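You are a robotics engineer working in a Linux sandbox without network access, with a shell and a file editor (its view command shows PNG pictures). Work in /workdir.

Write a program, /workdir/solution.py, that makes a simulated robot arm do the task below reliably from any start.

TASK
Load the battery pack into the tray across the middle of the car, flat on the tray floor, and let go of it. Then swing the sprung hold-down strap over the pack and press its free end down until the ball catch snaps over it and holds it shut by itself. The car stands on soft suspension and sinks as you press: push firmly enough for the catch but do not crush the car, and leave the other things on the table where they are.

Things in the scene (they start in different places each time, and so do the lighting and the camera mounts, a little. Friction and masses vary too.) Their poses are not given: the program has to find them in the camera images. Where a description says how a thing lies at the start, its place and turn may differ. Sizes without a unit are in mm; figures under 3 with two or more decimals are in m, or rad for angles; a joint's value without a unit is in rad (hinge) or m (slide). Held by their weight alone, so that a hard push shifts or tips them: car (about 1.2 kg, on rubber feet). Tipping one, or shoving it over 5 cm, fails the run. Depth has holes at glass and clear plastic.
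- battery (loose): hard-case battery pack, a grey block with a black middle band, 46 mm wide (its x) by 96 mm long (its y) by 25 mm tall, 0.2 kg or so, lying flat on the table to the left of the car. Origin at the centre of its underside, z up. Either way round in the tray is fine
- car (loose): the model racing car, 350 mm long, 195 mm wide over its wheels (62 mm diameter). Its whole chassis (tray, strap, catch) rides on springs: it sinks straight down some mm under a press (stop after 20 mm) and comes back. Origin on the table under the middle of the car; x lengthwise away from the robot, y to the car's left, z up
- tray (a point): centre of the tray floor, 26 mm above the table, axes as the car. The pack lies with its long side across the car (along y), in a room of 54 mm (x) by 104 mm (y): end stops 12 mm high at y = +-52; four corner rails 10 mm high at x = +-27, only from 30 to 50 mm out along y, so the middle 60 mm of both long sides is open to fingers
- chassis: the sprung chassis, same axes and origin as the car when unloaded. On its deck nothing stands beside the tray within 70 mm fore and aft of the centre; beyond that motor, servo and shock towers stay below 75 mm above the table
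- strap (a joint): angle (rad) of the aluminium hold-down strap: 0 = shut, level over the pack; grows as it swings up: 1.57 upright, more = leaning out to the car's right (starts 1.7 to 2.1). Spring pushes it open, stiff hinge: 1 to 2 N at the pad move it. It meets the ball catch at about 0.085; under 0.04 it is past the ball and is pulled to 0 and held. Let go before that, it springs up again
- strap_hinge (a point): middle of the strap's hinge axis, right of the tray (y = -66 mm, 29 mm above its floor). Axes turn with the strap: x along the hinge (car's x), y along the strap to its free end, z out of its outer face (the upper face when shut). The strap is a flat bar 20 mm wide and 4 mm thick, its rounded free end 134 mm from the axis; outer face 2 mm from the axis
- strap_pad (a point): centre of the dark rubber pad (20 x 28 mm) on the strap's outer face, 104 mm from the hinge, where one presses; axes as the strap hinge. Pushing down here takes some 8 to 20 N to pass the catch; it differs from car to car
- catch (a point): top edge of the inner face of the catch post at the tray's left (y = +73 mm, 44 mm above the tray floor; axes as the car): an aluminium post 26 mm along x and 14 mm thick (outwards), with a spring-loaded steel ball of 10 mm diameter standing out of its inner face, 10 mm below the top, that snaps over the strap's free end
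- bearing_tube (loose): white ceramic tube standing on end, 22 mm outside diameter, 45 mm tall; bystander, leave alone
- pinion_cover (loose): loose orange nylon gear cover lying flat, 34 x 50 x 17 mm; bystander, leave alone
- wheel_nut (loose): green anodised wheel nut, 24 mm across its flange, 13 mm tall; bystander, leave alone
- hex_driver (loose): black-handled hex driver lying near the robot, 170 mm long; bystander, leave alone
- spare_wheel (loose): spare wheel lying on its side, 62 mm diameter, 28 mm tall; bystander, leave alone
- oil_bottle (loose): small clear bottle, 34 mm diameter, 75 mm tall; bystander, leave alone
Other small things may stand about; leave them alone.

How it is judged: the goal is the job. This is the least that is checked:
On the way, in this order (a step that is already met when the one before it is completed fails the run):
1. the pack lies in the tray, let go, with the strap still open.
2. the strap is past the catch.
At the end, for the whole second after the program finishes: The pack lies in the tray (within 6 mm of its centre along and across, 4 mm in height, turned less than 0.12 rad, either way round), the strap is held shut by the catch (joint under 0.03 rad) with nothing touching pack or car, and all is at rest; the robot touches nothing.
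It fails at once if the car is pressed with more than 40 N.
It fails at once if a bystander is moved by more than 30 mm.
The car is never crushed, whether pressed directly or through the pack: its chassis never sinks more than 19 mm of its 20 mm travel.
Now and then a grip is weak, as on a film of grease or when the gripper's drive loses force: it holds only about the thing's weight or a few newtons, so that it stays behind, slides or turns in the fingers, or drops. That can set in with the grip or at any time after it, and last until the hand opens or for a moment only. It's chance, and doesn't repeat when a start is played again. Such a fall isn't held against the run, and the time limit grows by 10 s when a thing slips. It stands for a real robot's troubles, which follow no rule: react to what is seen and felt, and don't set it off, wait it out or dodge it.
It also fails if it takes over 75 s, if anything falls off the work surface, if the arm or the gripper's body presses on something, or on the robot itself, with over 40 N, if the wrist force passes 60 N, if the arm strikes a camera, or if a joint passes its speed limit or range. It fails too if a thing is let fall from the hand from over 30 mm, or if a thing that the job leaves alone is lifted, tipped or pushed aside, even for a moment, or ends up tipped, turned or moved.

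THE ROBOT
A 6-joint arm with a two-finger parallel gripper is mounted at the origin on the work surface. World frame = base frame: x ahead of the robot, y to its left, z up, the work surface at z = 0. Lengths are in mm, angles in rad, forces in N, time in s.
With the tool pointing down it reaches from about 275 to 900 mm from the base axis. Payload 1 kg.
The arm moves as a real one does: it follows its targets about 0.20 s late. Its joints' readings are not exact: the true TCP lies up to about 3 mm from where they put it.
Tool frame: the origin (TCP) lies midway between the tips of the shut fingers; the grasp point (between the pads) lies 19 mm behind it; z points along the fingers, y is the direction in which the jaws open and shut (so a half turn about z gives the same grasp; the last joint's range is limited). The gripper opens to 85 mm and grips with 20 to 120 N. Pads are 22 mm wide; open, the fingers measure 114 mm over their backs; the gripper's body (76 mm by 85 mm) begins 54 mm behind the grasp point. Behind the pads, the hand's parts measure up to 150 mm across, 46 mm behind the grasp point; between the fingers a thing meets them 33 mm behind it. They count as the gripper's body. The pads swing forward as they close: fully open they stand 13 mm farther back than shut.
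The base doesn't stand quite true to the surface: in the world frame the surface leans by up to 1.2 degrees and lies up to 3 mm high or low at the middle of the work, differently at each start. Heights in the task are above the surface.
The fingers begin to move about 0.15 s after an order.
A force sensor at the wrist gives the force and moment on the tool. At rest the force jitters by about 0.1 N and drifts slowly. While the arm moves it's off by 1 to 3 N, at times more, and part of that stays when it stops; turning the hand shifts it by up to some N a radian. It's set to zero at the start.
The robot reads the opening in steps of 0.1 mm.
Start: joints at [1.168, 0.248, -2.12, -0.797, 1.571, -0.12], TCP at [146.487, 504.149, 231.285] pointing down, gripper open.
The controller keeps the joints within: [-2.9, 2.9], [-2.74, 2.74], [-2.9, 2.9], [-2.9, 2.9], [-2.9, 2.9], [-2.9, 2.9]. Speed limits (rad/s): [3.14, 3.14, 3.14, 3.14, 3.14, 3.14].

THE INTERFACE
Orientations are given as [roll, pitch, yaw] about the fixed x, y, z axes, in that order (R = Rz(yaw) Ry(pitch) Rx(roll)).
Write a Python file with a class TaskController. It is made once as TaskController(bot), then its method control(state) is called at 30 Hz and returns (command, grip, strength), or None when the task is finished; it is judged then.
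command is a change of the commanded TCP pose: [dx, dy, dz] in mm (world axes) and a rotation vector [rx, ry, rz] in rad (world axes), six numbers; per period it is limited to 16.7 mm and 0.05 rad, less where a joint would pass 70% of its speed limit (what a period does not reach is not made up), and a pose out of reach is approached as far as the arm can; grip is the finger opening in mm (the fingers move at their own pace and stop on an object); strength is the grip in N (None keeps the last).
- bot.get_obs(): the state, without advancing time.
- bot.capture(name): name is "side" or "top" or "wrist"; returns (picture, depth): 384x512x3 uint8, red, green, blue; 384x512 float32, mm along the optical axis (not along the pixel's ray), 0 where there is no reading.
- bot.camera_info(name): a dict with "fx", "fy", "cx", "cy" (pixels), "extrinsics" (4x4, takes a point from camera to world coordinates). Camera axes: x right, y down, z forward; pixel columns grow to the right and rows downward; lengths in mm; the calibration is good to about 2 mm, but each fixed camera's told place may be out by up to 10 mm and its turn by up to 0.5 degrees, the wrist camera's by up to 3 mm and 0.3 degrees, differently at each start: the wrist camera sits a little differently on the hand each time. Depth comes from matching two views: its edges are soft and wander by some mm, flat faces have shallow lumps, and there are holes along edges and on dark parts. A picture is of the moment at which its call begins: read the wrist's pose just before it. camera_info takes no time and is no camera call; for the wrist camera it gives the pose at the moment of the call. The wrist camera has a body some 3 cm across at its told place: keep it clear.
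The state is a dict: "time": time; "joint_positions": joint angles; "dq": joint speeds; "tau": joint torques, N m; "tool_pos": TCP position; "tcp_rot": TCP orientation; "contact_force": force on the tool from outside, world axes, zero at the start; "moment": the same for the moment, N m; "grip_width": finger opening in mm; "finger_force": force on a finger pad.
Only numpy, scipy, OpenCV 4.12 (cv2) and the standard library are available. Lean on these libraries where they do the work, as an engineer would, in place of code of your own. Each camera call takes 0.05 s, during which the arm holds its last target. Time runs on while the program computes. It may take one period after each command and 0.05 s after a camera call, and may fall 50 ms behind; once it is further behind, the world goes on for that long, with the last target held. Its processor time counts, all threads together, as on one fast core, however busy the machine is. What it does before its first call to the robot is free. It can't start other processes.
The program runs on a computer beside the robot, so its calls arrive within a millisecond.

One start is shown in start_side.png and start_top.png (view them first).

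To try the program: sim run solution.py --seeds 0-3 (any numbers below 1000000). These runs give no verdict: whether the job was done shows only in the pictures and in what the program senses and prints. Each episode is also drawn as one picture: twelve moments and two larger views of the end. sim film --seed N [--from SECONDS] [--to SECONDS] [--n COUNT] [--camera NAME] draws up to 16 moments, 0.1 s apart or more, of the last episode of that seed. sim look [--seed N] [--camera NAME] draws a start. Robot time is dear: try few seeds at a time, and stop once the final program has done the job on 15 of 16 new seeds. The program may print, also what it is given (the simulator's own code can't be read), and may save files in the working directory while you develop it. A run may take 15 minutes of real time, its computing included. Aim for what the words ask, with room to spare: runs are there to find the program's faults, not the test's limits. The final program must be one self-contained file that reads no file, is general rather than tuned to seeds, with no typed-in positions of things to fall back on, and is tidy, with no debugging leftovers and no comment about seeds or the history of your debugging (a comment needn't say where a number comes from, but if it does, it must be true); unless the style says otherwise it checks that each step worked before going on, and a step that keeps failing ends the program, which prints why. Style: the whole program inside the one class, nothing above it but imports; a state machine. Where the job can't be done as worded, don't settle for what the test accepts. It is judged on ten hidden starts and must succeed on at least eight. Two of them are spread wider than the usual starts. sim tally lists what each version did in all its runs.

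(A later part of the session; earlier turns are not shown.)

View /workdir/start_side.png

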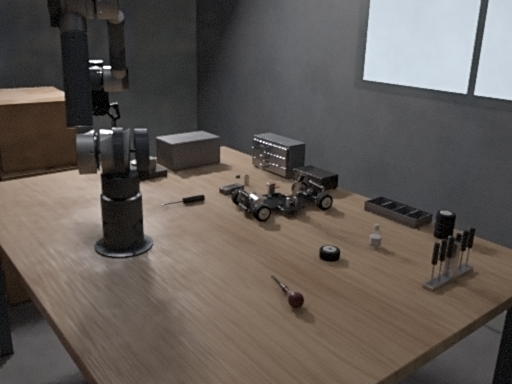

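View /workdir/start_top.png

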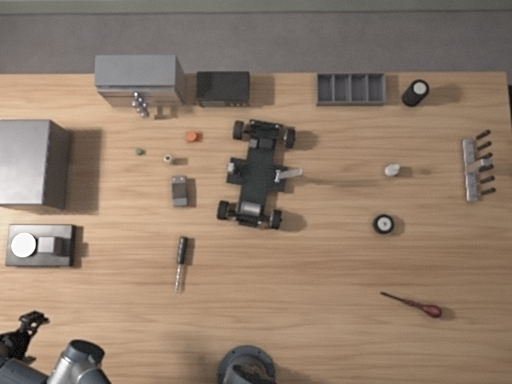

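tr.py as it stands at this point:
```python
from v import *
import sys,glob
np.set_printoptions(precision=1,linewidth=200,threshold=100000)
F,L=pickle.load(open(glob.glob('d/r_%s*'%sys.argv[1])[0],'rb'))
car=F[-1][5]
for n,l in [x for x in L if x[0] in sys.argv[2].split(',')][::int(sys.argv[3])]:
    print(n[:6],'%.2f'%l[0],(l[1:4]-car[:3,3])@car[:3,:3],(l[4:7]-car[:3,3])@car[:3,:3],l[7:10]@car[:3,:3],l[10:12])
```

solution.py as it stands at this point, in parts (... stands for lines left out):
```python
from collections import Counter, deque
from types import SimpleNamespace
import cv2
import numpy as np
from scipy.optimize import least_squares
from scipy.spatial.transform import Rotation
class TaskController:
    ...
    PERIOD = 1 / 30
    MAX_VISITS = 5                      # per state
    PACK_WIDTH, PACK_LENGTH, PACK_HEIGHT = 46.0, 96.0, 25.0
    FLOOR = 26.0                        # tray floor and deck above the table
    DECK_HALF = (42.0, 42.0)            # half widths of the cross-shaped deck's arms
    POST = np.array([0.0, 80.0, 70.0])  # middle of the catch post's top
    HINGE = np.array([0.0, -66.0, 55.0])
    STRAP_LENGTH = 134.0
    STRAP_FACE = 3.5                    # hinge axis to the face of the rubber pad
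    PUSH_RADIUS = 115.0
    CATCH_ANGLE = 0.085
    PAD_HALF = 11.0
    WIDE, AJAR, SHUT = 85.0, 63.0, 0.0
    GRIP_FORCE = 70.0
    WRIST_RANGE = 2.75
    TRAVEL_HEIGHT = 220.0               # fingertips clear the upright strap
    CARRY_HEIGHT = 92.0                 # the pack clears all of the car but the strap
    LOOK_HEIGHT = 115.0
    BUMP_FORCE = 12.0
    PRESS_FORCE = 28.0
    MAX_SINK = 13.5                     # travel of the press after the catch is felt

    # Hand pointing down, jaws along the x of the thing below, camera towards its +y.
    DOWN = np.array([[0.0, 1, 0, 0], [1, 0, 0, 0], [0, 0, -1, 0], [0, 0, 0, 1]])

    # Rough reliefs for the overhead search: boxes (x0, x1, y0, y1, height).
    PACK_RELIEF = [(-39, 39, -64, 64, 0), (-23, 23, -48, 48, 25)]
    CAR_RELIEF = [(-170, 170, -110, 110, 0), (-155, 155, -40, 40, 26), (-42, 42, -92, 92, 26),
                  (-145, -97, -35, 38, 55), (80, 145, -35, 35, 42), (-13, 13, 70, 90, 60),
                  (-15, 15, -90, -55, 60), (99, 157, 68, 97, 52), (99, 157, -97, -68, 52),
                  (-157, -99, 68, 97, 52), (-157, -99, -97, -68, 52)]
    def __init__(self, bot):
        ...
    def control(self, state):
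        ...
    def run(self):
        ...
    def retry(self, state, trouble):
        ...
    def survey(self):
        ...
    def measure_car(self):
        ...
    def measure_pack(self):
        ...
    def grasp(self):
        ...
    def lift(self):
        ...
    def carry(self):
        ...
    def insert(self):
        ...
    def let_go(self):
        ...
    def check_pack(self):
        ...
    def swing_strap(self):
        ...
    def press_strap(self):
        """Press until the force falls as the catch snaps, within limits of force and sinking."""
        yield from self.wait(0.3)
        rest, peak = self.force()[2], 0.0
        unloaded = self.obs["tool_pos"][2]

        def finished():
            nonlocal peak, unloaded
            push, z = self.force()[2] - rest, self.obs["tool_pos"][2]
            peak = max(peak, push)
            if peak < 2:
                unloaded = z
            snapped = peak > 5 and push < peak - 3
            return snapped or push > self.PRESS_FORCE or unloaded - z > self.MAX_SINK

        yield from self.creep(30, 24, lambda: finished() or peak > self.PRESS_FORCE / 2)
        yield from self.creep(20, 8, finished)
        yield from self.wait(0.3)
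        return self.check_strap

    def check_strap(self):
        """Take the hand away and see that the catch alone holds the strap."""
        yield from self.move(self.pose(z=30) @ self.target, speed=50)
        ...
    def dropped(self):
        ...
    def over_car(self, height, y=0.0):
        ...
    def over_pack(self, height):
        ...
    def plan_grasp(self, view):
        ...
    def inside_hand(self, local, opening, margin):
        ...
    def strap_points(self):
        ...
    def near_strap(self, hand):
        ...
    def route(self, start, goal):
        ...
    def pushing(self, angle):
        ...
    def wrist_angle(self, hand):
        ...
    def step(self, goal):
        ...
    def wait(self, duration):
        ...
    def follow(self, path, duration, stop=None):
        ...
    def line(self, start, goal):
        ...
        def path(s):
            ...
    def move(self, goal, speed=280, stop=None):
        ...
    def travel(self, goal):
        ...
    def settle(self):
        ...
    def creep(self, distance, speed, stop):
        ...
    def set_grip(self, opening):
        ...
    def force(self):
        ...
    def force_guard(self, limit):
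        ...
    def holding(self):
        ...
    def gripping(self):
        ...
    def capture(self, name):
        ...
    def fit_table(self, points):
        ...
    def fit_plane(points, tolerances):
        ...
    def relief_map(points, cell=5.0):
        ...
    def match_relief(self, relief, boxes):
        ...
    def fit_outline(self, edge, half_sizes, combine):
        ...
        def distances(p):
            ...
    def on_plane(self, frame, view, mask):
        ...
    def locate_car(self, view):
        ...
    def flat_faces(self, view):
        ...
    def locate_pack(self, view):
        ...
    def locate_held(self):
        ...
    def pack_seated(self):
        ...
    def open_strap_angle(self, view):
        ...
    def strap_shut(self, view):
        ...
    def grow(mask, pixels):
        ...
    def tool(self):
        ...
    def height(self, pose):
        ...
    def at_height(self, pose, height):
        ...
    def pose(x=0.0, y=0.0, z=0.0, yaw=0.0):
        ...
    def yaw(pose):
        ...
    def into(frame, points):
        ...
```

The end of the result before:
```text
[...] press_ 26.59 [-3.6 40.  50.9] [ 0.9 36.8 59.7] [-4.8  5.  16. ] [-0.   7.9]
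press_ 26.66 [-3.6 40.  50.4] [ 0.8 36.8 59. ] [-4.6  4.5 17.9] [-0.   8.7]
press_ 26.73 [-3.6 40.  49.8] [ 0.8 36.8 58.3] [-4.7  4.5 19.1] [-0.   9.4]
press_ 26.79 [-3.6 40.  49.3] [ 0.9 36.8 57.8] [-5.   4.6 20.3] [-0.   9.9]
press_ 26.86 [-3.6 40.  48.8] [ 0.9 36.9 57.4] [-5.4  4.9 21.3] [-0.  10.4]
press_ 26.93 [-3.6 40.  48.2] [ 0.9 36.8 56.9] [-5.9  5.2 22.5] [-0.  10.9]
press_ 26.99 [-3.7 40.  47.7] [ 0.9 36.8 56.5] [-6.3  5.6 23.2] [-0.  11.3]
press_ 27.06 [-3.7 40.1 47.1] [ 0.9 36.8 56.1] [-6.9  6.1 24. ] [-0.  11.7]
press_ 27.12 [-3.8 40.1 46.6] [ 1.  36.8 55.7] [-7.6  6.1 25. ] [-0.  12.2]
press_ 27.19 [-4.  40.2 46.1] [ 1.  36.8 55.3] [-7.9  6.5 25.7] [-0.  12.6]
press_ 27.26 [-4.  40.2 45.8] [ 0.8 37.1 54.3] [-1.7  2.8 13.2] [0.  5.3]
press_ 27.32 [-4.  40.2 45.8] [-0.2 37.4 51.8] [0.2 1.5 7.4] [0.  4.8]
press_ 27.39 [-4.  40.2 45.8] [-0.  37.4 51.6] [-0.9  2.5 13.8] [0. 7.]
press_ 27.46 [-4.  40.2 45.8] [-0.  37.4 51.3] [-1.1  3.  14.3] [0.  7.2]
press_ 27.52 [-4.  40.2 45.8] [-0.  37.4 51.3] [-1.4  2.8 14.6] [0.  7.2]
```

```bash
cd /workdir; python3 - <<'E'
s=open('solution.py').read()
s=s.replace("""        yield from self.creep(30, 24, lambda: finished() or peak > self.PRESS_FORCE / 2)
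        yield from self.creep(20, 8, finished)
""","""        yield from self.creep(48, 10, finished)
""")
s=s.replace("PRESS_FORCE = 28.0","PRESS_FORCE = 30.0").replace("MAX_SINK = 13.5","MAX_SINK = 14.0")
open('solution.py','w').write(s)
E
sed -i "s/ or (s.trouble or '').startswith('the catch does')//" wrap.txt
cat solution.py wrap.txt > dev.py; sim run dev.py --seeds 3-12
```

```text
seed 3: ran (41.4 s, 0.42 s of it while the program computed)
  peaks (forces smoothed over 0.04 s; joint_speed as a share of its limit): {'wrist_N': 27.17, 'joint_speed': 0.43}
  printed:
     coarse [ 594.868 -105.133    0.087] 14.6
     coarse [539.878 209.867   1.396] 6.2
     pack in car True [-30.052 315.584  25.697   0.004  -0.009   1.319]
    12.9 s: the pack slipped as it was lifted
     pack in car True [-29.413 315.073  25.748   0.004  -0.008   1.317]
     held True [ 0.038 -2.948 21.475 -0.019  0.001 -0.   ] w 44.5 f 75.1 h 40.1
     held True [ 0.06  -2.746 21.403 -0.016 -0.     0.   ] w 44.5 f 75.1 h 114.0
     held True [-0.063 -2.389 21.477 -0.028  0.001 -0.   ] w 44.5 f 76.2 h 48.6
     pack in car True [ 1.36   1.556 50.598 -0.002  0.    -0.001]
    The pack lies in the tray and the catch holds the strap.
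    key 336.84 survey@0.0 measure_car@0.1 measure_pack@6.0 grasp@9.0 lift@11.8 let_go@12.9 measure_pack@13.9 grasp@15.3 lift@18.1 carry@18.7 insert@22.2 check_pack@25.8 swing_strap@26.9 press_strap@33.6 check_strap@37.5
    press peak 25.7 q6 2.11
seed 4: ran (32.29 s, 0.41 s of it while the program computed)
  peaks (forces smoothed over 0.04 s; joint_speed as a share of its limit): {'wrist_N': 18.69, 'joint_speed': 0.33}
  printed:
     coarse [ 579.838 -187.465   -0.262] 15.5
     coarse [534.833 207.534   0.611] 5.9
     pack in car True [-159.904  368.513   26.064    0.003   -0.006    0.876]
     held True [ 0.001 -1.321 21.515 -0.02   0.003 -0.   ] w 44.6 f 75.8 h 40.5
     held True [ 0.049 -1.442 21.402 -0.016  0.005 -0.   ] w 44.6 f 75.8 h 113.5
     held True [ 0.106 -1.064 21.47  -0.026  0.003 -0.   ] w 44.6 f 76.8 h 48.6
     pack in car True [ 1.867  0.729 50.458  0.     0.003 -3.133]
    The pack lies in the tray and the catch holds the strap.
    key 351.37 survey@0.0 measure_car@0.1 measure_pack@6.1 grasp@8.2 lift@11.1 carry@11.7 insert@14.0 check_pack@17.5 swing_strap@18.7 press_strap@25.7 check_strap@28.4
    press peak 17.0 q6 1.92
seed 5: ran (34.18 s, 0.47 s of it while the program computed)
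  peaks (forces smoothed over 0.04 s; joint_speed as a share of its limit): {'wrist_N': 30.17, 'joint_speed': 0.44}
  printed:
     coarse [ 545.003 -190.347   -0.174] 15.5
     coarse [405.009 329.573  -0.785] 5.6
     pack in car True [-214.932  489.801   25.967   -0.      -0.003    2.406]
     held True [ 0.861 -2.368 21.762 -0.02   0.    -0.   ] w 44.6 f 75.5 h 40.6
     held True [ 0.739 -2.31  21.62  -0.016 -0.003  0.   ] w 44.6 f 75.5 h 113.7
     held True [ 0.796 -2.096 21.764 -0.027  0.001 -0.   ] w 44.6 f 76.6 h 48.7
     pack in car True [ 1.508  0.416 50.775 -0.001  0.001  3.133]
    The pack lies in the tray and the catch holds the strap.
    key 347.08 survey@0.0 measure_car@0.1 measure_pack@5.9 grasp@8.5 lift@11.4 carry@12.0 insert@14.8 check_pack@18.2 swing_strap@19.4 press_strap@26.6 check_strap@30.2
    press peak 29.0 q6 2.11
seed 6: ran (34.09 s, 0.38 s of it while the program computed)
  peaks (forces smoothed over 0.04 s; joint_speed as a share of its limit): {'wrist_N': 16.79, 'joint_speed': 0.42}
  printed:
     coarse [524.931 -67.635  -0.087] 14.9
     coarse [664.915 197.361  -1.222] 6.0
     pack in car True [123.029 272.465  25.767   0.002  -0.006   1.923]
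     held True [ 0.972 -1.647 21.209 -0.005 -0.002  0.   ] w 44.4 f 75.1 h 39.6
     held True [ 0.935 -1.591 21.262 -0.003 -0.005  0.   ] w 44.4 f 75.1 h 113.8
     held True [ 1.047 -1.398 21.295 -0.008 -0.005  0.   ] w 44.4 f 76.3 h 47.6
     pack in car True [ 0.753  1.67  50.654  0.003 -0.003 -3.14 ]
    The pack lies in the tray and the catch holds the strap.
    key 390.01 survey@0.0 measure_car@0.1 measure_pack@5.6 grasp@8.1 lift@11.0 carry@11.6 insert@14.3 check_pack@18.3 swing_strap@20.1 press_strap@27.1 check_strap@30.2
    press peak 14.8 q6 1.99
seed 7: ran (32.82 s, 0.47 s of it while the program computed)
  peaks (forces smoothed over 0.04 s; joint_speed as a share of its limit): {'wrist_N': 19.96, 'joint_speed': 0.31}
  printed:
     coarse [599.855  22.976  -0.175] 14.5
     coarse [429.847 267.969  -0.087] 6.4
     pack in car True [-212.764  216.035   26.166    0.002   -0.002    3.09 ]
     held True [-0.764 -0.898 21.385 -0.012 -0.     0.   ] w 44.5 f 75.1 h 40.6
     held True [-0.749 -0.888 21.357 -0.012  0.001 -0.   ] w 44.5 f 75.2 h 113.4
     held True [-0.732 -0.507 21.38  -0.02   0.002 -0.   ] w 44.5 f 76.2 h 48.6
     pack in car True [ 2.046  0.984 51.018  0.001 -0.003 -3.141]
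    The pack lies in the tray and the catch holds the strap.
    key 318.67 survey@0.0 measure_car@0.1 measure_pack@5.6 grasp@7.5 lift@10.3 carry@10.9 insert@13.0 check_pack@16.4 swing_strap@18.2 press_strap@25.1 check_strap@28.4
    press peak 17.9 q6 1.71
seed 8: ran (32.53 s, 0.38 s of it while the program computed)
  peaks (forces smoothed over 0.04 s; joint_speed as a share of its limit): {'wrist_N': 28.88, 'joint_speed': 0.38}
  printed:
     coarse [574.984   2.883   0.175] 13.7
     coarse [459.985 387.883   1.396] 6.7
     pack in car True [-34.843 396.336  25.869   0.006  -0.004   1.22 ]
     held True [-1.009 -1.424 21.119 -0.01  -0.     0.   ] w 44.5 f 75.4 h 39.8
     held True [-1.051 -1.414 21.106 -0.01   0.    -0.   ] w 44.5 f 75.4 h 114.0
     held True [-0.883 -1.089 21.222 -0.015 -0.     0.   ] w 44.5 f 76.5 h 47.7
     pack in car True [ 2.225  0.386 50.741  0.003  0.004  0.004]
    The pack lies in the tray and the catch holds the strap.
    key 377.32 survey@0.0 measure_car@0.1 measure_pack@5.7 grasp@7.8 lift@10.6 carry@11.2 insert@13.5 check_pack@17.0 swing_strap@18.2 press_strap@24.8 check_strap@28.6
    press peak 27.3 q6 2.40
seed 9: ran (32.36 s, 0.47 s of it while the program computed)
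  peaks (forces smoothed over 0.04 s; joint_speed as a share of its limit): {'wrist_N': 15.78, 'joint_speed': 0.42}
  printed:
     coarse [524.573 -26.      0.174] 14.6
     coarse [539.553 368.987  -0.611] 6.2
     pack in car True [ 90.799 383.225  24.007  -0.     -0.001   2.299]
     held True [ 1.265 -2.898 20.964 -0.006 -0.004  0.   ] w 44.5 f 75.3 h 37.6
     held True [ 1.129 -2.847 21.052 -0.006 -0.004  0.   ] w 44.5 f 75.2 h 113.0
     held True [ 1.413 -2.696 17.251  0.004 -0.001 -0.   ] w 44.2 f 79.1 h 47.9
     pack in car True [ 1.371  0.597 50.234 -0.001 -0.002 -0.004]
    The pack lies in the tray and the catch holds the strap.
    key 366.66 survey@0.0 measure_car@0.1 measure_pack@5.5 grasp@7.9 lift@10.8 carry@11.4 insert@13.9 check_pack@17.4 swing_strap@18.6 press_strap@25.6 check_strap@28.5
    press peak 14.0 q6 2.19
seed 10: ran (34.88 s, 0.5 s of it while the program computed)
  peaks (forces smoothed over 0.04 s; joint_speed as a share of its limit): {'wrist_N': 16.35, 'joint_speed': 0.35}
  printed:
     coarse [ 579.379 -228.949   -0.262] 13.8
     coarse [569.441 335.994  -0.785] 6.1
     pack in car True [-146.192  547.459   25.563   -0.001   -0.004    2.616]
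     held True [-1.883 -2.076 21.186 -0.006  0.005 -0.   ] w 44.6 f 75.8 h 39.2
     held True [-1.922 -2.105 21.183 -0.007  0.005 -0.   ] w 44.6 f 75.8 h 114.1
     held True [-1.763 -1.767 21.191 -0.009  0.004 -0.   ] w 44.6 f 76.9 h 48.1
     pack in car True [ 1.644  0.76  50.441  0.002 -0.001  3.137]
    The pack lies in the tray and the catch holds the strap.
    key 391.14 survey@0.0 measure_car@0.1 measure_pack@7.2 grasp@9.9 lift@12.8 carry@13.3 insert@16.3 check_pack@19.7 swing_strap@21.5 press_strap@28.1 check_strap@31.0
    press peak 15.0 q6 2.00
seed 11: ran (34.45 s, 0.47 s of it while the program computed)
  peaks (forces smoothed over 0.04 s; joint_speed as a share of its limit): {'wrist_N': 26.24, 'joint_speed': 0.43}
  printed:
     coarse [540.002 -11.354  -0.349] 15.5
     coarse [375.006 263.637  -1.571] 5.9
     pack in car True [-249.463  206.206   26.65     0.006   -0.004    1.918]
     held True [ 0.75  -1.094 22.251 -0.017 -0.006  0.   ] w 44.6 f 75.5 h 41.3
     held True [ 0.821 -1.072 22.218 -0.016 -0.005  0.   ] w 44.6 f 75.4 h 113.5
     held True [ 0.829 -0.553 22.257 -0.025 -0.003  0.   ] w 44.6 f 76.6 h 48.8
     pack in car True [ 0.599  1.541 51.081 -0.003  0.002  3.14 ]
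    The pack lies in the tray and the catch holds the strap.
    key 331.53 survey@0.0 measure_car@0.1 measure_pack@6.1 grasp@8.8 lift@11.6 carry@12.2 insert@15.1 check_pack@18.5 swing_strap@20.3 press_strap@27.2 check_strap@30.6
    press peak 24.2 q6 1.65
seed 12: ran (33.67 s, 0.46 s of it while the program computed)
  peaks (forces smoothed over 0.04 s; joint_speed as a share of its limit): {'wrist_N': 15.69, 'joint_speed': 0.43}
  printed:
     coarse [ 529.893 -127.63    -0.262] 15.1
     coarse [429.926 292.361  -1.047] 6.1
     pack in car True [-186.476  392.22    25.374   -0.002   -0.003    2.359]
     held True [-0.18  -2.213 21.186 -0.008  0.001 -0.   ] w 44.4 f 75.0 h 39.4
     held True [-0.12  -2.105 21.232 -0.01   0.003 -0.   ] w 44.4 f 75.0 h 113.6
     held True [-0.265 -1.899 21.248 -0.015  0.001 -0.   ] w 44.5 f 76.1 h 47.7
     pack in car True [ 1.581  0.158 50.344 -0.     0.003 -3.141]
    The pack lies in the tray and the catch holds the strap.
    key 337.61 survey@0.0 measure_car@0.1 measure_pack@5.7 grasp@8.2 lift@11.2 carry@11.8 insert@14.4 check_pack@17.9 swing_strap@19.6 press_strap@26.8 check_strap@29.8
    press peak 14.3 q6 1.99
seed 3 drawn, picture: /workdir/pics/film_28_3.png
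seed 4 drawn, picture: /workdir/pics/film_28_4.png
seed 5 drawn, picture: /workdir/pics/film_28_5.png
seed 6 drawn, picture: /workdir/pics/film_28_6.png
seed 7 drawn, picture: /workdir/pics/film_28_7.png
seed 8 drawn, picture: /workdir/pics/film_28_8.png
seed 9 drawn, picture: /workdir/pics/film_28_9.png
seed 10 drawn, picture: /workdir/pics/film_28_10.png
seed 11 drawn, picture: /workdir/pics/film_28_11.png
seed 12 drawn, picture: /workdir/pics/film_28_12.png
10 run
```

```bash
cd /workdir; cat > exp.txt <<'E'

_W=TaskController
class TaskController(_W):
    def measure_pack(s):
        s.n=0
        yield np.zeros(6)
        return s.swing_strap
    def check_strap(s):
        yield from s.move(s.pose(z=25)@s.target,speed=50)
        return None
    def pushing(s,a):
        h=super().pushing(a)
        if MODE=='tilt':
            T=np.eye(4); T[:3,:3]=Rotation.from_rotvec([0,-0.2,0]).as_matrix()
            h=h@s.pose(x=11)@T@s.pose(x=-11)
        return h
    def creep(s,d,v,stop):
        if MODE!='stiff':
            return (yield from super().creep(d,v,stop))
        for _ in range(int(d/v*30)):
            if stop(): return
            yield s.step(s.pose(z=-v/30)@s.target)
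    def hook(s,st,r):
        if s.name=='press_strap':
            s.n+=1
            if s.n%4==0 and s.n>25: print('%.2f'%st['time'],s.into(s.car,st['tool_pos']).round(1),(st['contact_force']@s.car[:3,:3]).round(1),st['moment']@s.car[:3,:3])
        return r
E
for m in stiff tilt; do (cat solution.py wrap.txt exp.txt; echo "MODE='$m'") > exp.py; sim run exp.py --seeds 5 | grep -v coarse; done; python3 tr.py 336.84 lift 2 | head -20
```

```text
seed 5: ran (17.38 s, 0.42 s of it while the program computed)
  peaks (forces smoothed over 0.04 s; joint_speed as a share of its limit): {'wrist_N': 23.49, 'joint_speed': 0.36}
  printed:
    13.98 [ 0.2 36.7 68.6] [-0.4 -0.5  1.7] [-0.096  0.122  0.014]
    14.12 [ 0.3 36.7 67.5] [-1.8 -0.   3.8] [-0.011  0.359  0.026]
    14.25 [ 0.5 36.6 66.5] [-2.5  0.1  5.7] [0.064 0.574 0.029]
    14.38 [ 0.6 36.6 65.4] [-3.9  0.5  7.7] [0.158 0.837 0.036]
    14.52 [ 0.7 36.6 64.3] [-5.6  1.  10.1] [0.244 1.144 0.035]
    14.65 [ 0.7 36.6 63.3] [-6.9  1.3 12.4] [0.333 1.449 0.037]
    14.78 [ 0.8 36.7 62.3] [-8.5  1.4 14.6] [0.409 1.771 0.046]
    14.92 [ 0.9 36.7 61.2] [-10.   2.  17.] [0.5   2.075 0.062]
    15.05 [ 1.  36.7 60.2] [-11.7   2.4  19.3] [0.589 2.391 0.061]
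    15.18 [ 1.6 36.7 59.3] [-9.   2.4 17.9] [0.585 1.843 0.046]
    15.32 [ 0.6 36.9 56. ] [-2.6  1.6  5.6] [ 0.387  0.675 -0.007]
    15.45 [ 0.6 36.9 55.3] [-3.6  1.6  8.9] [ 0.319  0.804 -0.01 ]
    15.58 [ 0.6 36.9 55.1] [-3.8  1.5  9.1] [ 0.267  0.793 -0.01 ]
    15.72 [ 0.6 36.9 55.1] [-3.9  1.6  9.2] [ 0.272  0.812 -0.012]
    15.85 [ 0.4 36.9 56.9] [-0.9  0.6  3.3] [ 0.149  0.247 -0.01 ]
    15.98 [-0.6 37.  62.9] [-0.3 -0.2 -0.4] [-0.02   0.005  0.006]
    key 347.08 survey@0.0 measure_car@0.1 swing_strap@6.1 press_strap@13.1
    press peak 19.3 q6 2.11
seed 5 drawn, picture: /workdir/pics/film_29_5.png
1 run
seed 5: ran (17.68 s, 0.42 s of it while the program computed)
  peaks (forces smoothed over 0.04 s; joint_speed as a share of its limit): {'wrist_N': 17.77, 'joint_speed': 0.36}
  printed:
    13.95 [ 0.1 36.8 70.7] [ 0.4 -0.4  0.9] [ 0.009 -0.048  0.012]
    14.08 [ 0.2 36.9 69.6] [-0.5 -0.   2.3] [ 0.04   0.087 -0.023]
    14.22 [ 0.3 36.9 68.5] [-1.5  0.4  4.4] [ 0.056  0.27  -0.055]
    14.35 [ 0.4 36.9 67.4] [-2.4  0.8  6.2] [ 0.061  0.495 -0.082]
    14.48 [ 0.5 36.8 66.5] [-3.8  0.9  8.4] [ 0.04   0.793 -0.139]
    14.62 [ 0.6 36.9 65.6] [-4.9  1.1 10.3] [ 0.011  0.99  -0.169]
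    14.75 [ 0.6 36.9 64.9] [-5.3  1.2 11.8] [-0.051  1.063 -0.186]
    14.88 [ 0.6 36.9 64.1] [-5.5  1.  13.4] [-0.113  1.098 -0.185]
    15.02 [ 0.6 36.9 63.4] [-5.5  1.2 15.1] [-0.172  1.094 -0.187]
    15.15 [ 0.9 37.  62.8] [-3.2  0.7 14. ] [-0.223  0.616 -0.11 ]
    15.28 [ 1.  37.  62.1] [-3.1  0.6 15.1] [-0.265  0.57  -0.111]
    15.42 [ 1.  37.  61.3] [-3.1  0.7 16.5] [-0.307  0.618 -0.114]
    15.55 [ 0.4 37.2 59.8] [-1.2 -0.5 10.9] [-0.348  0.177 -0.035]
    15.68 [-0.9 37.9 56.8] [ 0.9 -0.   8.5] [-0.136 -0.21   0.032]
    15.82 [-0.9 37.9 56.3] [ 1.  -0.   8.9] [-0.164 -0.194  0.028]
    15.95 [-0.9 37.9 56.2] [0.8 0.1 9. ] [-0.177 -0.182  0.019]
    16.08 [-1.  37.9 56.2] [ 1.6 -0.1  8.6] [-0.193 -0.282  0.048]
    16.22 [-2.2 38.3 59.2] [ 2.6 -0.9  2.3] [-0.075 -0.443  0.071]
    16.35 [-6.3 39.4 64.3] [-0.4 -0.  -0.2] [ 0.143  0.015 -0.003]
    key 347.08 survey@0.0 measure_car@0.1 swing_strap@6.1 press_strap@13.1
    press peak 16.5 q6 2.05
seed 5 drawn, picture: /workdir/pics/film_30_5.png
1 run
lift 11.77 [-30.4 315.7   4.2] [-29.5 315.6   4.5] [-0.3 -0.3  1.5] [44.5 75.7]
lift 11.83 [-30.4 315.7   7.2] [-29.7 315.5   4.1] [ 0.5 -0.2  0.5] [45.7 15.2]
lift 11.90 [-30.3 315.7  11.7] [-29.8 315.5   4. ] [ 0.3 -0.2 -0.5] [45.9  5.8]
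lift 11.97 [-30.2 315.7  16.3] [-29.9 315.5   4.1] [ 0.5 -0.  -1.1] [45.9  5.2]
lift 12.03 [-30.1 315.7  19.3] [-30.  315.5   5.9] [-0.4 -0.4 -1.7] [45.9  4.9]
lift 12.10 [-30.1 315.7  19.7] [-28.9 315.4  10.2] [-0.2 -1.2 -0.3] [45.9  4.3]
lift 12.17 [-30.1 315.7  19.7] [-28.5 315.6  14.5] [-0.1 -0.9 -0.1] [45.9  3.5]
lift 12.23 [-30.1 315.7  19.7] [-28.6 315.7  17.1] [-0.2 -0.8 -0.1] [45.8  4.2]
lift 12.30 [-30.1 315.7  19.7] [-29.  315.8  18.5] [-0.  -0.3 -0.3] [45.8  5.1]
lift 12.37 [-30.1 315.7  19.6] [-29.3 315.8  19. ] [ 0.2 -0.  -0.6] [45.8  5.2]
lift 12.43 [-30.1 315.7  18.4] [-29.5 315.8  19.4] [ 0.3  0.1 -0.7] [45.7  5.2]
lift 12.50 [-30.2 315.7  16.4] [-29.6 315.7  19.4] [ 0.3 -0.1 -0.4] [45.7  5.3]
lift 12.57 [-30.2 315.7  13.8] [-29.6 315.7  19.4] [ 0.2 -0.1 -0.2] [45.7  5.3]
lift 12.63 [-30.3 315.7  11. ] [-29.6 315.7  19.4] [-0.2 -0.2  0.7] [45.7  5.3]
lift 12.70 [-30.3 315.7   8.3] [-29.8 315.8  18. ] [0.6 0.5 0.9] [45.7  6.4]
lift 12.77 [-30.4 315.7   6. ] [-30.7 315.8  15.1] [0.3 0.5 0.6] [45.7  8.1]
lift 12.83 [-30.4 315.7   4.3] [-31.4 315.5  12. ] [0.2 0.2 0.5] [45.8  5.6]
lift 12.90 [-30.4 315.7   3.7] [-32.  315.4   8.8] [ 0.4  0.6 -0. ] [45.9  5.4]
lift 18.17 [-29.8 315.2   5.4] [-28.8 314.7   4.5] [-0.3 -0.3  2.8] [44.5 75.6]
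lift 18.23 [-29.7 315.2   9.4] [-28.8 314.7   4.5] [-0.6 -0.2  3. ] [44.5 75.6]
```

```bash
cd /workdir; (cat solution.py wrap.txt exp.txt; echo "MODE='plain'") > exp.py; sim run exp.py --seeds 5 | grep -v coarse;  (cat solution.py wrap.txt exp.txt; echo "MODE='tilt'") > exp.py; sim run exp.py --seeds 1,8 | grep -v coarse; python3 tr.py 366.66 insert 3
```

```text
seed 5: ran (18.05 s, 0.38 s of it while the program computed)
  peaks (forces smoothed over 0.04 s; joint_speed as a share of its limit): {'wrist_N': 25.87, 'joint_speed': 0.36}
  printed:
    13.95 [ 0.2 36.7 68.6] [-0.3 -0.5  1.7] [-0.093  0.102  0.013]
    14.08 [ 0.3 36.7 67.6] [-1.7 -0.2  3.4] [-0.021  0.334  0.027]
    14.22 [ 0.5 36.6 66.5] [-2.7  0.1  5.6] [0.042 0.533 0.028]
    14.35 [ 0.5 36.7 65.5] [-3.4  0.2  7.4] [0.092 0.731 0.034]
    14.48 [ 0.6 36.7 64.6] [-4.3  0.2  9.4] [0.117 0.904 0.028]
    14.62 [ 0.6 36.7 63.8] [-5.   0.3 11.3] [0.138 1.027 0.024]
    14.75 [ 0.6 36.7 63. ] [-5.4  0.4 12.9] [0.14  1.11  0.027]
    14.88 [ 0.6 36.7 62.3] [-5.7  0.3 14.6] [0.155 1.15  0.035]
    15.02 [ 0.6 36.7 61.5] [-5.7  0.5 16.3] [0.166 1.169 0.028]
    15.15 [ 0.6 36.7 60.8] [-5.8  0.4 17.7] [0.175 1.166 0.036]
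    15.28 [ 0.6 36.7 60.2] [-5.9  0.4 19.2] [0.181 1.162 0.032]
    15.42 [ 0.6 36.7 59.5] [-5.6  0.4 20.5] [0.198 1.138 0.03 ]
    15.55 [ 0.6 36.7 58.8] [-5.7  0.4 22. ] [0.204 1.11  0.029]
    15.68 [ 0.5 36.8 58.1] [-5.6  0.3 23.5] [0.194 1.107 0.026]
    15.82 [ 0.6 36.7 57.5] [-5.5  0.3 25.1] [0.21  1.081 0.018]
    15.95 [-1.6 37.3 53.6] [ 1.4 -0.3  6.4] [-0.203 -0.64   0.019]
    16.08 [-1.4 37.3 53.1] [ 2.3 -0.2 13.1] [-0.073 -0.445  0.02 ]
    16.22 [-1.3 37.3 53. ] [ 2.  -0.2 13.4] [-0.041 -0.379  0.011]
    16.35 [-1.3 37.3 52.9] [ 2.1 -0.3 13.6] [-0.085 -0.406  0.017]
    16.48 [-1.5 37.4 53.8] [ 4.4 -0.8  9.8] [-0.203 -0.844  0.017]
    16.62 [-4.1 37.9 57.6] [ 2.8 -0.9  2.7] [-0.189 -0.54   0.005]
    key 347.08 survey@0.0 measure_car@0.1 swing_strap@6.0 press_strap@13.1
    press peak 24.5 q6 2.11
seed 5 drawn, picture: /workdir/pics/film_31_5.png
1 run
seed 1: ran (17.82 s, 0.42 s of it while the program computed)
  peaks (forces smoothed over 0.04 s; joint_speed as a share of its limit): {'wrist_N': 17.39, 'joint_speed': 0.4}
  printed:
    13.79 [ 0.1 36.9 70.7] [1.9 0.8 1.1] [ 0.178 -0.246  0.026]
    13.93 [-0.  36.9 69.3] [1.6 1.3 1.7] [ 0.234 -0.193  0.026]
    14.06 [ 0.1 36.9 68.3] [0.6 2.  3.4] [ 0.334 -0.008 -0.009]
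    14.19 [ 0.2 36.9 67.3] [-0.1  2.6  5.7] [ 0.427  0.163 -0.036]
    14.32 [ 0.4 36.9 66.3] [-1.7  3.4  7.4] [ 0.472  0.451 -0.085]
    14.46 [ 0.5 36.9 65.5] [-3.1  4.4  8.8] [ 0.588  0.741 -0.124]
    14.59 [ 0.5 36.9 64.8] [-4.   4.8 10.4] [ 0.636  0.936 -0.162]
    14.72 [ 0.5 36.9 64.2] [-4.   4.6 11.8] [ 0.568  0.911 -0.159]
    14.86 [ 0.5 36.9 63.7] [-3.6  4.3 13. ] [ 0.477  0.844 -0.156]
    14.99 [ 0.4 37.  63.2] [-3.3  4.1 14. ] [ 0.378  0.767 -0.137]
    15.12 [ 0.4 37.  62.7] [-3.1  3.7 15.1] [ 0.292  0.709 -0.138]
    15.26 [ 0.4 37.  62.1] [-1.7  3.2 15.2] [ 0.149  0.457 -0.093]
    15.39 [ 0.6 37.1 61.4] [-0.6  2.5 15.4] [ 0.036  0.23  -0.052]
    15.53 [ 0.6 37.2 60.7] [-0.8  2.6 16.5] [-0.012  0.245 -0.053]
    15.66 [ 0.4 37.3 59.7] [-0.6  1.9 14.4] [-0.09   0.241 -0.051]
    15.79 [-1.1 38.2 56.2] [ 2.1 -0.2  9.4] [-0.402 -0.403  0.062]
    15.93 [-1.  38.2 55.6] [ 2.2 -0.   9.8] [-0.343 -0.365  0.06 ]
    16.06 [-1.  38.2 55.5] [ 2.2 -0.1  9.9] [-0.311 -0.361  0.052]
    16.19 [-1.  38.2 55.5] [ 2.6 -0.3 10. ] [-0.36  -0.438  0.077]
    16.32 [-1.7 38.5 58. ] [ 4.7 -1.9  4.3] [-0.469 -0.76   0.12 ]
    16.46 [-6.3 41.5 60.5] [ 0.2  0.8 -0.8] [ 0.179  0.017 -0.014]
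    key 355.55 survey@0.0 measure_car@0.1 swing_strap@6.1 press_strap@12.9
    press peak 16.3 q6 2.32
seed 8: ran (17.67 s, 0.41 s of it while the program computed)
  peaks (forces smoothed over 0.04 s; joint_speed as a share of its limit): {'wrist_N': 25.23, 'joint_speed': 0.38}
  printed:
    13.21 [ 0.1 36.7 70.8] [0.6 0.8 1.1] [ 0.293 -0.034  0.01 ]
    13.34 [ 0.  36.6 69.5] [0.9 0.8 1.3] [ 0.276 -0.039  0.021]
    13.47 [ 0.  36.6 68.1] [0.8 0.6 1.5] [ 0.282 -0.042  0.018]
    13.61 [ 0.1 36.7 66.9] [0.3 1.2 2.8] [ 0.326  0.08  -0.004]
    13.74 [ 0.2 36.7 65.8] [-0.9  1.6  4.8] [ 0.354  0.286 -0.036]
    13.88 [ 0.3 36.7 64.8] [-1.5  1.9  6.7] [ 0.316  0.437 -0.073]
    14.01 [ 0.4 36.7 63.8] [-3.   2.3  8.7] [ 0.315  0.738 -0.117]
    14.14 [ 0.5 36.7 62.9] [-4.7  2.5 10.4] [ 0.314  1.052 -0.175]
    14.28 [ 0.6 36.7 62. ] [-5.6  2.8 12.2] [ 0.291  1.264 -0.203]
    14.41 [ 0.6 36.8 61.4] [-5.6  2.7 13.7] [ 0.251  1.289 -0.21 ]
    14.54 [ 0.6 36.8 60.7] [-5.6  2.8 15.2] [ 0.187  1.252 -0.203]
    14.68 [ 0.6 36.8 60.1] [-5.3  2.5 16.4] [ 0.123  1.192 -0.203]
    14.81 [ 0.5 36.8 59.5] [-4.9  2.7 17.7] [ 0.069  1.135 -0.187]
    14.94 [ 0.5 36.8 58.9] [-4.9  2.5 19.2] [ 0.008  1.088 -0.179]
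    15.07 [ 0.5 36.8 58.2] [-4.7  2.5 20.5] [-0.05   1.048 -0.187]
    15.21 [ 0.4 36.8 57.6] [-4.6  2.5 21.9] [-0.097  1.029 -0.172]
    15.34 [ 0.5 36.8 57. ] [-4.6  2.7 23.6] [-0.162  1.009 -0.166]
    15.47 [ 0.4 36.9 56.3] [-4.6  2.5 25.2] [-0.22   0.992 -0.176]
    15.61 [-1.3 37.6 52.4] [3.7 0.3 8.6] [-0.16  -0.552  0.104]
    15.74 [-1.3 37.6 52. ] [ 3.   0.6 12.8] [-0.16  -0.478  0.096]
    15.88 [-1.3 37.5 51.9] [ 2.8  0.7 13.3] [-0.154 -0.462  0.092]
    16.01 [-1.3 37.6 51.9] [ 3.   0.7 13.2] [-0.144 -0.499  0.104]
    16.14 [-1.7 37.6 53.8] [ 5.8 -0.3  7.8] [-0.198 -1.049  0.193]
    16.27 [-5.5 38.3 57.2] [ 2.2 -0.4  1.9] [ 0.019 -0.31   0.065]
    key 377.32 survey@0.0 measure_car@0.1 swing_strap@5.8 press_strap@12.3
    press peak 23.6 q6 2.02
seed 1 drawn, picture: /workdir/pics/film_33_1.png
seed 8 drawn, picture: /workdir/pics/film_33_8.png
2 run
insert 13.94 [-0.1 -0.5 91.4] [ 0.6  2.9 91.9] [-0.1 -0.2 -2.6] [44.5 75.2]
insert 14.09 [-0.3  0.  84.2] [ 0.3  0.5 92.3] [-0.2  0.2 -2.7] [44.5 75.2]
insert 14.19 [-0.7  0.8 72.2] [ 1.5 -0.5 92.4] [ 0.1  0.3 -1.3] [44.5 75.2]
insert 14.29 [-1.1  1.7 59.4] [ 1.1 -0.6 85.5] [-0.3  0.1 -2.2] [44.5 75.2]
insert 14.39 [-1.4  2.3 50.1] [-0.1  0.3 73.9] [ 0.4  0.1 -2.8] [44.5 75.2]
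insert 14.49 [-1.5  2.4 47.9] [-0.9  0.9 62.4] [-0.1  0.1 -3.2] [44.5 75.3]
insert 14.59 [-1.5  2.4 47.9] [-1.7  1.5 53.8] [ 0.1 -0.1 -3.1] [44.5 75.3]
insert 14.69 [-1.5  2.4 47.9] [-1.4  1.7 50.3] [ 0.1 -0.1 -2.8] [44.5 75.3]
insert 14.79 [-1.5  2.4 47.9] [-1.1  1.6 49.2] [ 0.1  0.1 -2.6] [44.5 75.3]
insert 14.89 [-1.5  2.4 47.9] [-1.   1.6 48.8] [-0.   0.1 -2.5] [44.5 75.3]
insert 14.99 [-1.5  2.4 47.9] [-1.   1.7 48.5] [ 0.1  0.2 -2.5] [44.5 75.3]
insert 15.09 [-1.5  2.4 47.9] [-1.3  1.8 48.2] [ 0.   0.2 -2.6] [44.5 75.3]
insert 15.19 [-1.4  2.4 46.1] [-1.3  1.8 48.1] [-0.   0.2 -2.5] [44.5 75.3]
insert 15.29 [-1.4  2.4 44.3] [-1.2  1.8 47.6] [ 0.1  0.1 -2.5] [44.5 75.3]
insert 15.39 [-1.4  2.4 42.5] [-1.4  1.9 46.2] [-0.2  0.1 -2.7] [44.5 75.3]
insert 15.49 [-1.4  2.4 40.7] [-1.6  1.9 44.4] [-0.2  0.2 -2.6] [44.5 75.3]
insert 15.59 [-1.4  2.4 38.9] [-1.8  2.  42.6] [-0.1  0.2 -2.3] [44.5 75.3]
insert 15.69 [-1.4  2.4 37.1] [-1.9  2.1 40.8] [-0.1  0.1 -2.4] [44.5 75.2]
insert 15.79 [-1.4  2.3 35.3] [-1.9  2.1 39. ] [ 0.1  0.1 -1.7] [45.5 22.3]
insert 15.89 [-1.4  2.3 33.5] [-2.4  2.3 36.9] [-0.1  0.2 -2.5] [44.2 77.9]
insert 15.99 [-1.3  2.3 31.7] [-2.2  2.2 35.3] [ 0.   0.3 -2.6] [44.2 77.9]
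insert 16.09 [-1.3  2.3 29.9] [-1.3  1.8 34.2] [-0.4  0.4 -0.2] [44.2 78.3]
insert 16.19 [-1.4  2.3 28.7] [-0.6  1.5 32.9] [-0.8  0.9  2. ] [44.2 78.5]
insert 16.29 [-1.4  2.3 28.7] [-0.2  1.3 31.6] [-1.1  1.1  4.8] [44.2 78.9]
insert 16.39 [-1.4  2.3 28.7] [-0.2  1.3 30.7] [-1.1  1.4  6.2] [44.2 79.1]
insert 16.54 [-1.4  2.3 28.7] [ 0.1  1.1 30.4] [-1.2  1.2  6.7] [44.2 79.1]
insert 16.64 [-1.4  2.3 28.7] [-0.3  1.9 29.4] [ 0.4  0.6 -0.1] [50.  0.]
insert 16.74 [-1.4  2.3 28.7] [-0.4  1.9 29. ] [ 0.5 -0.2  0.5] [62.7  0. ]
insert 16.84 [-1.4  2.3 28.7] [-0.9  2.2 28.6] [-0.2  0.2 -0.4] [63.  0.]
insert 16.94 [-1.4  2.3 29.3] [-0.7  2.  28.9] [ 0.1  0.  -0.2] [63.  0.]
insert 17.04 [-1.5  2.3 36.6] [-0.6  2.  28.9] [ 0.1 -0.2  0. ] [63.  0.]
insert 17.14 [-1.6  2.3 48.3] [-1.6  2.3 29. ] [-0.3  0.  -1.2] [63.  0.]
insert 17.24 [-1.7  2.3 59. ] [-0.6  1.8 36.2] [ 0.3  0.2 -0.8] [63.  0.]
insert 17.34 [-1.8  2.3 63.7] [-0.4  1.6 46.6] [-0.1 -0.3 -0.6] [63.  0.]
```

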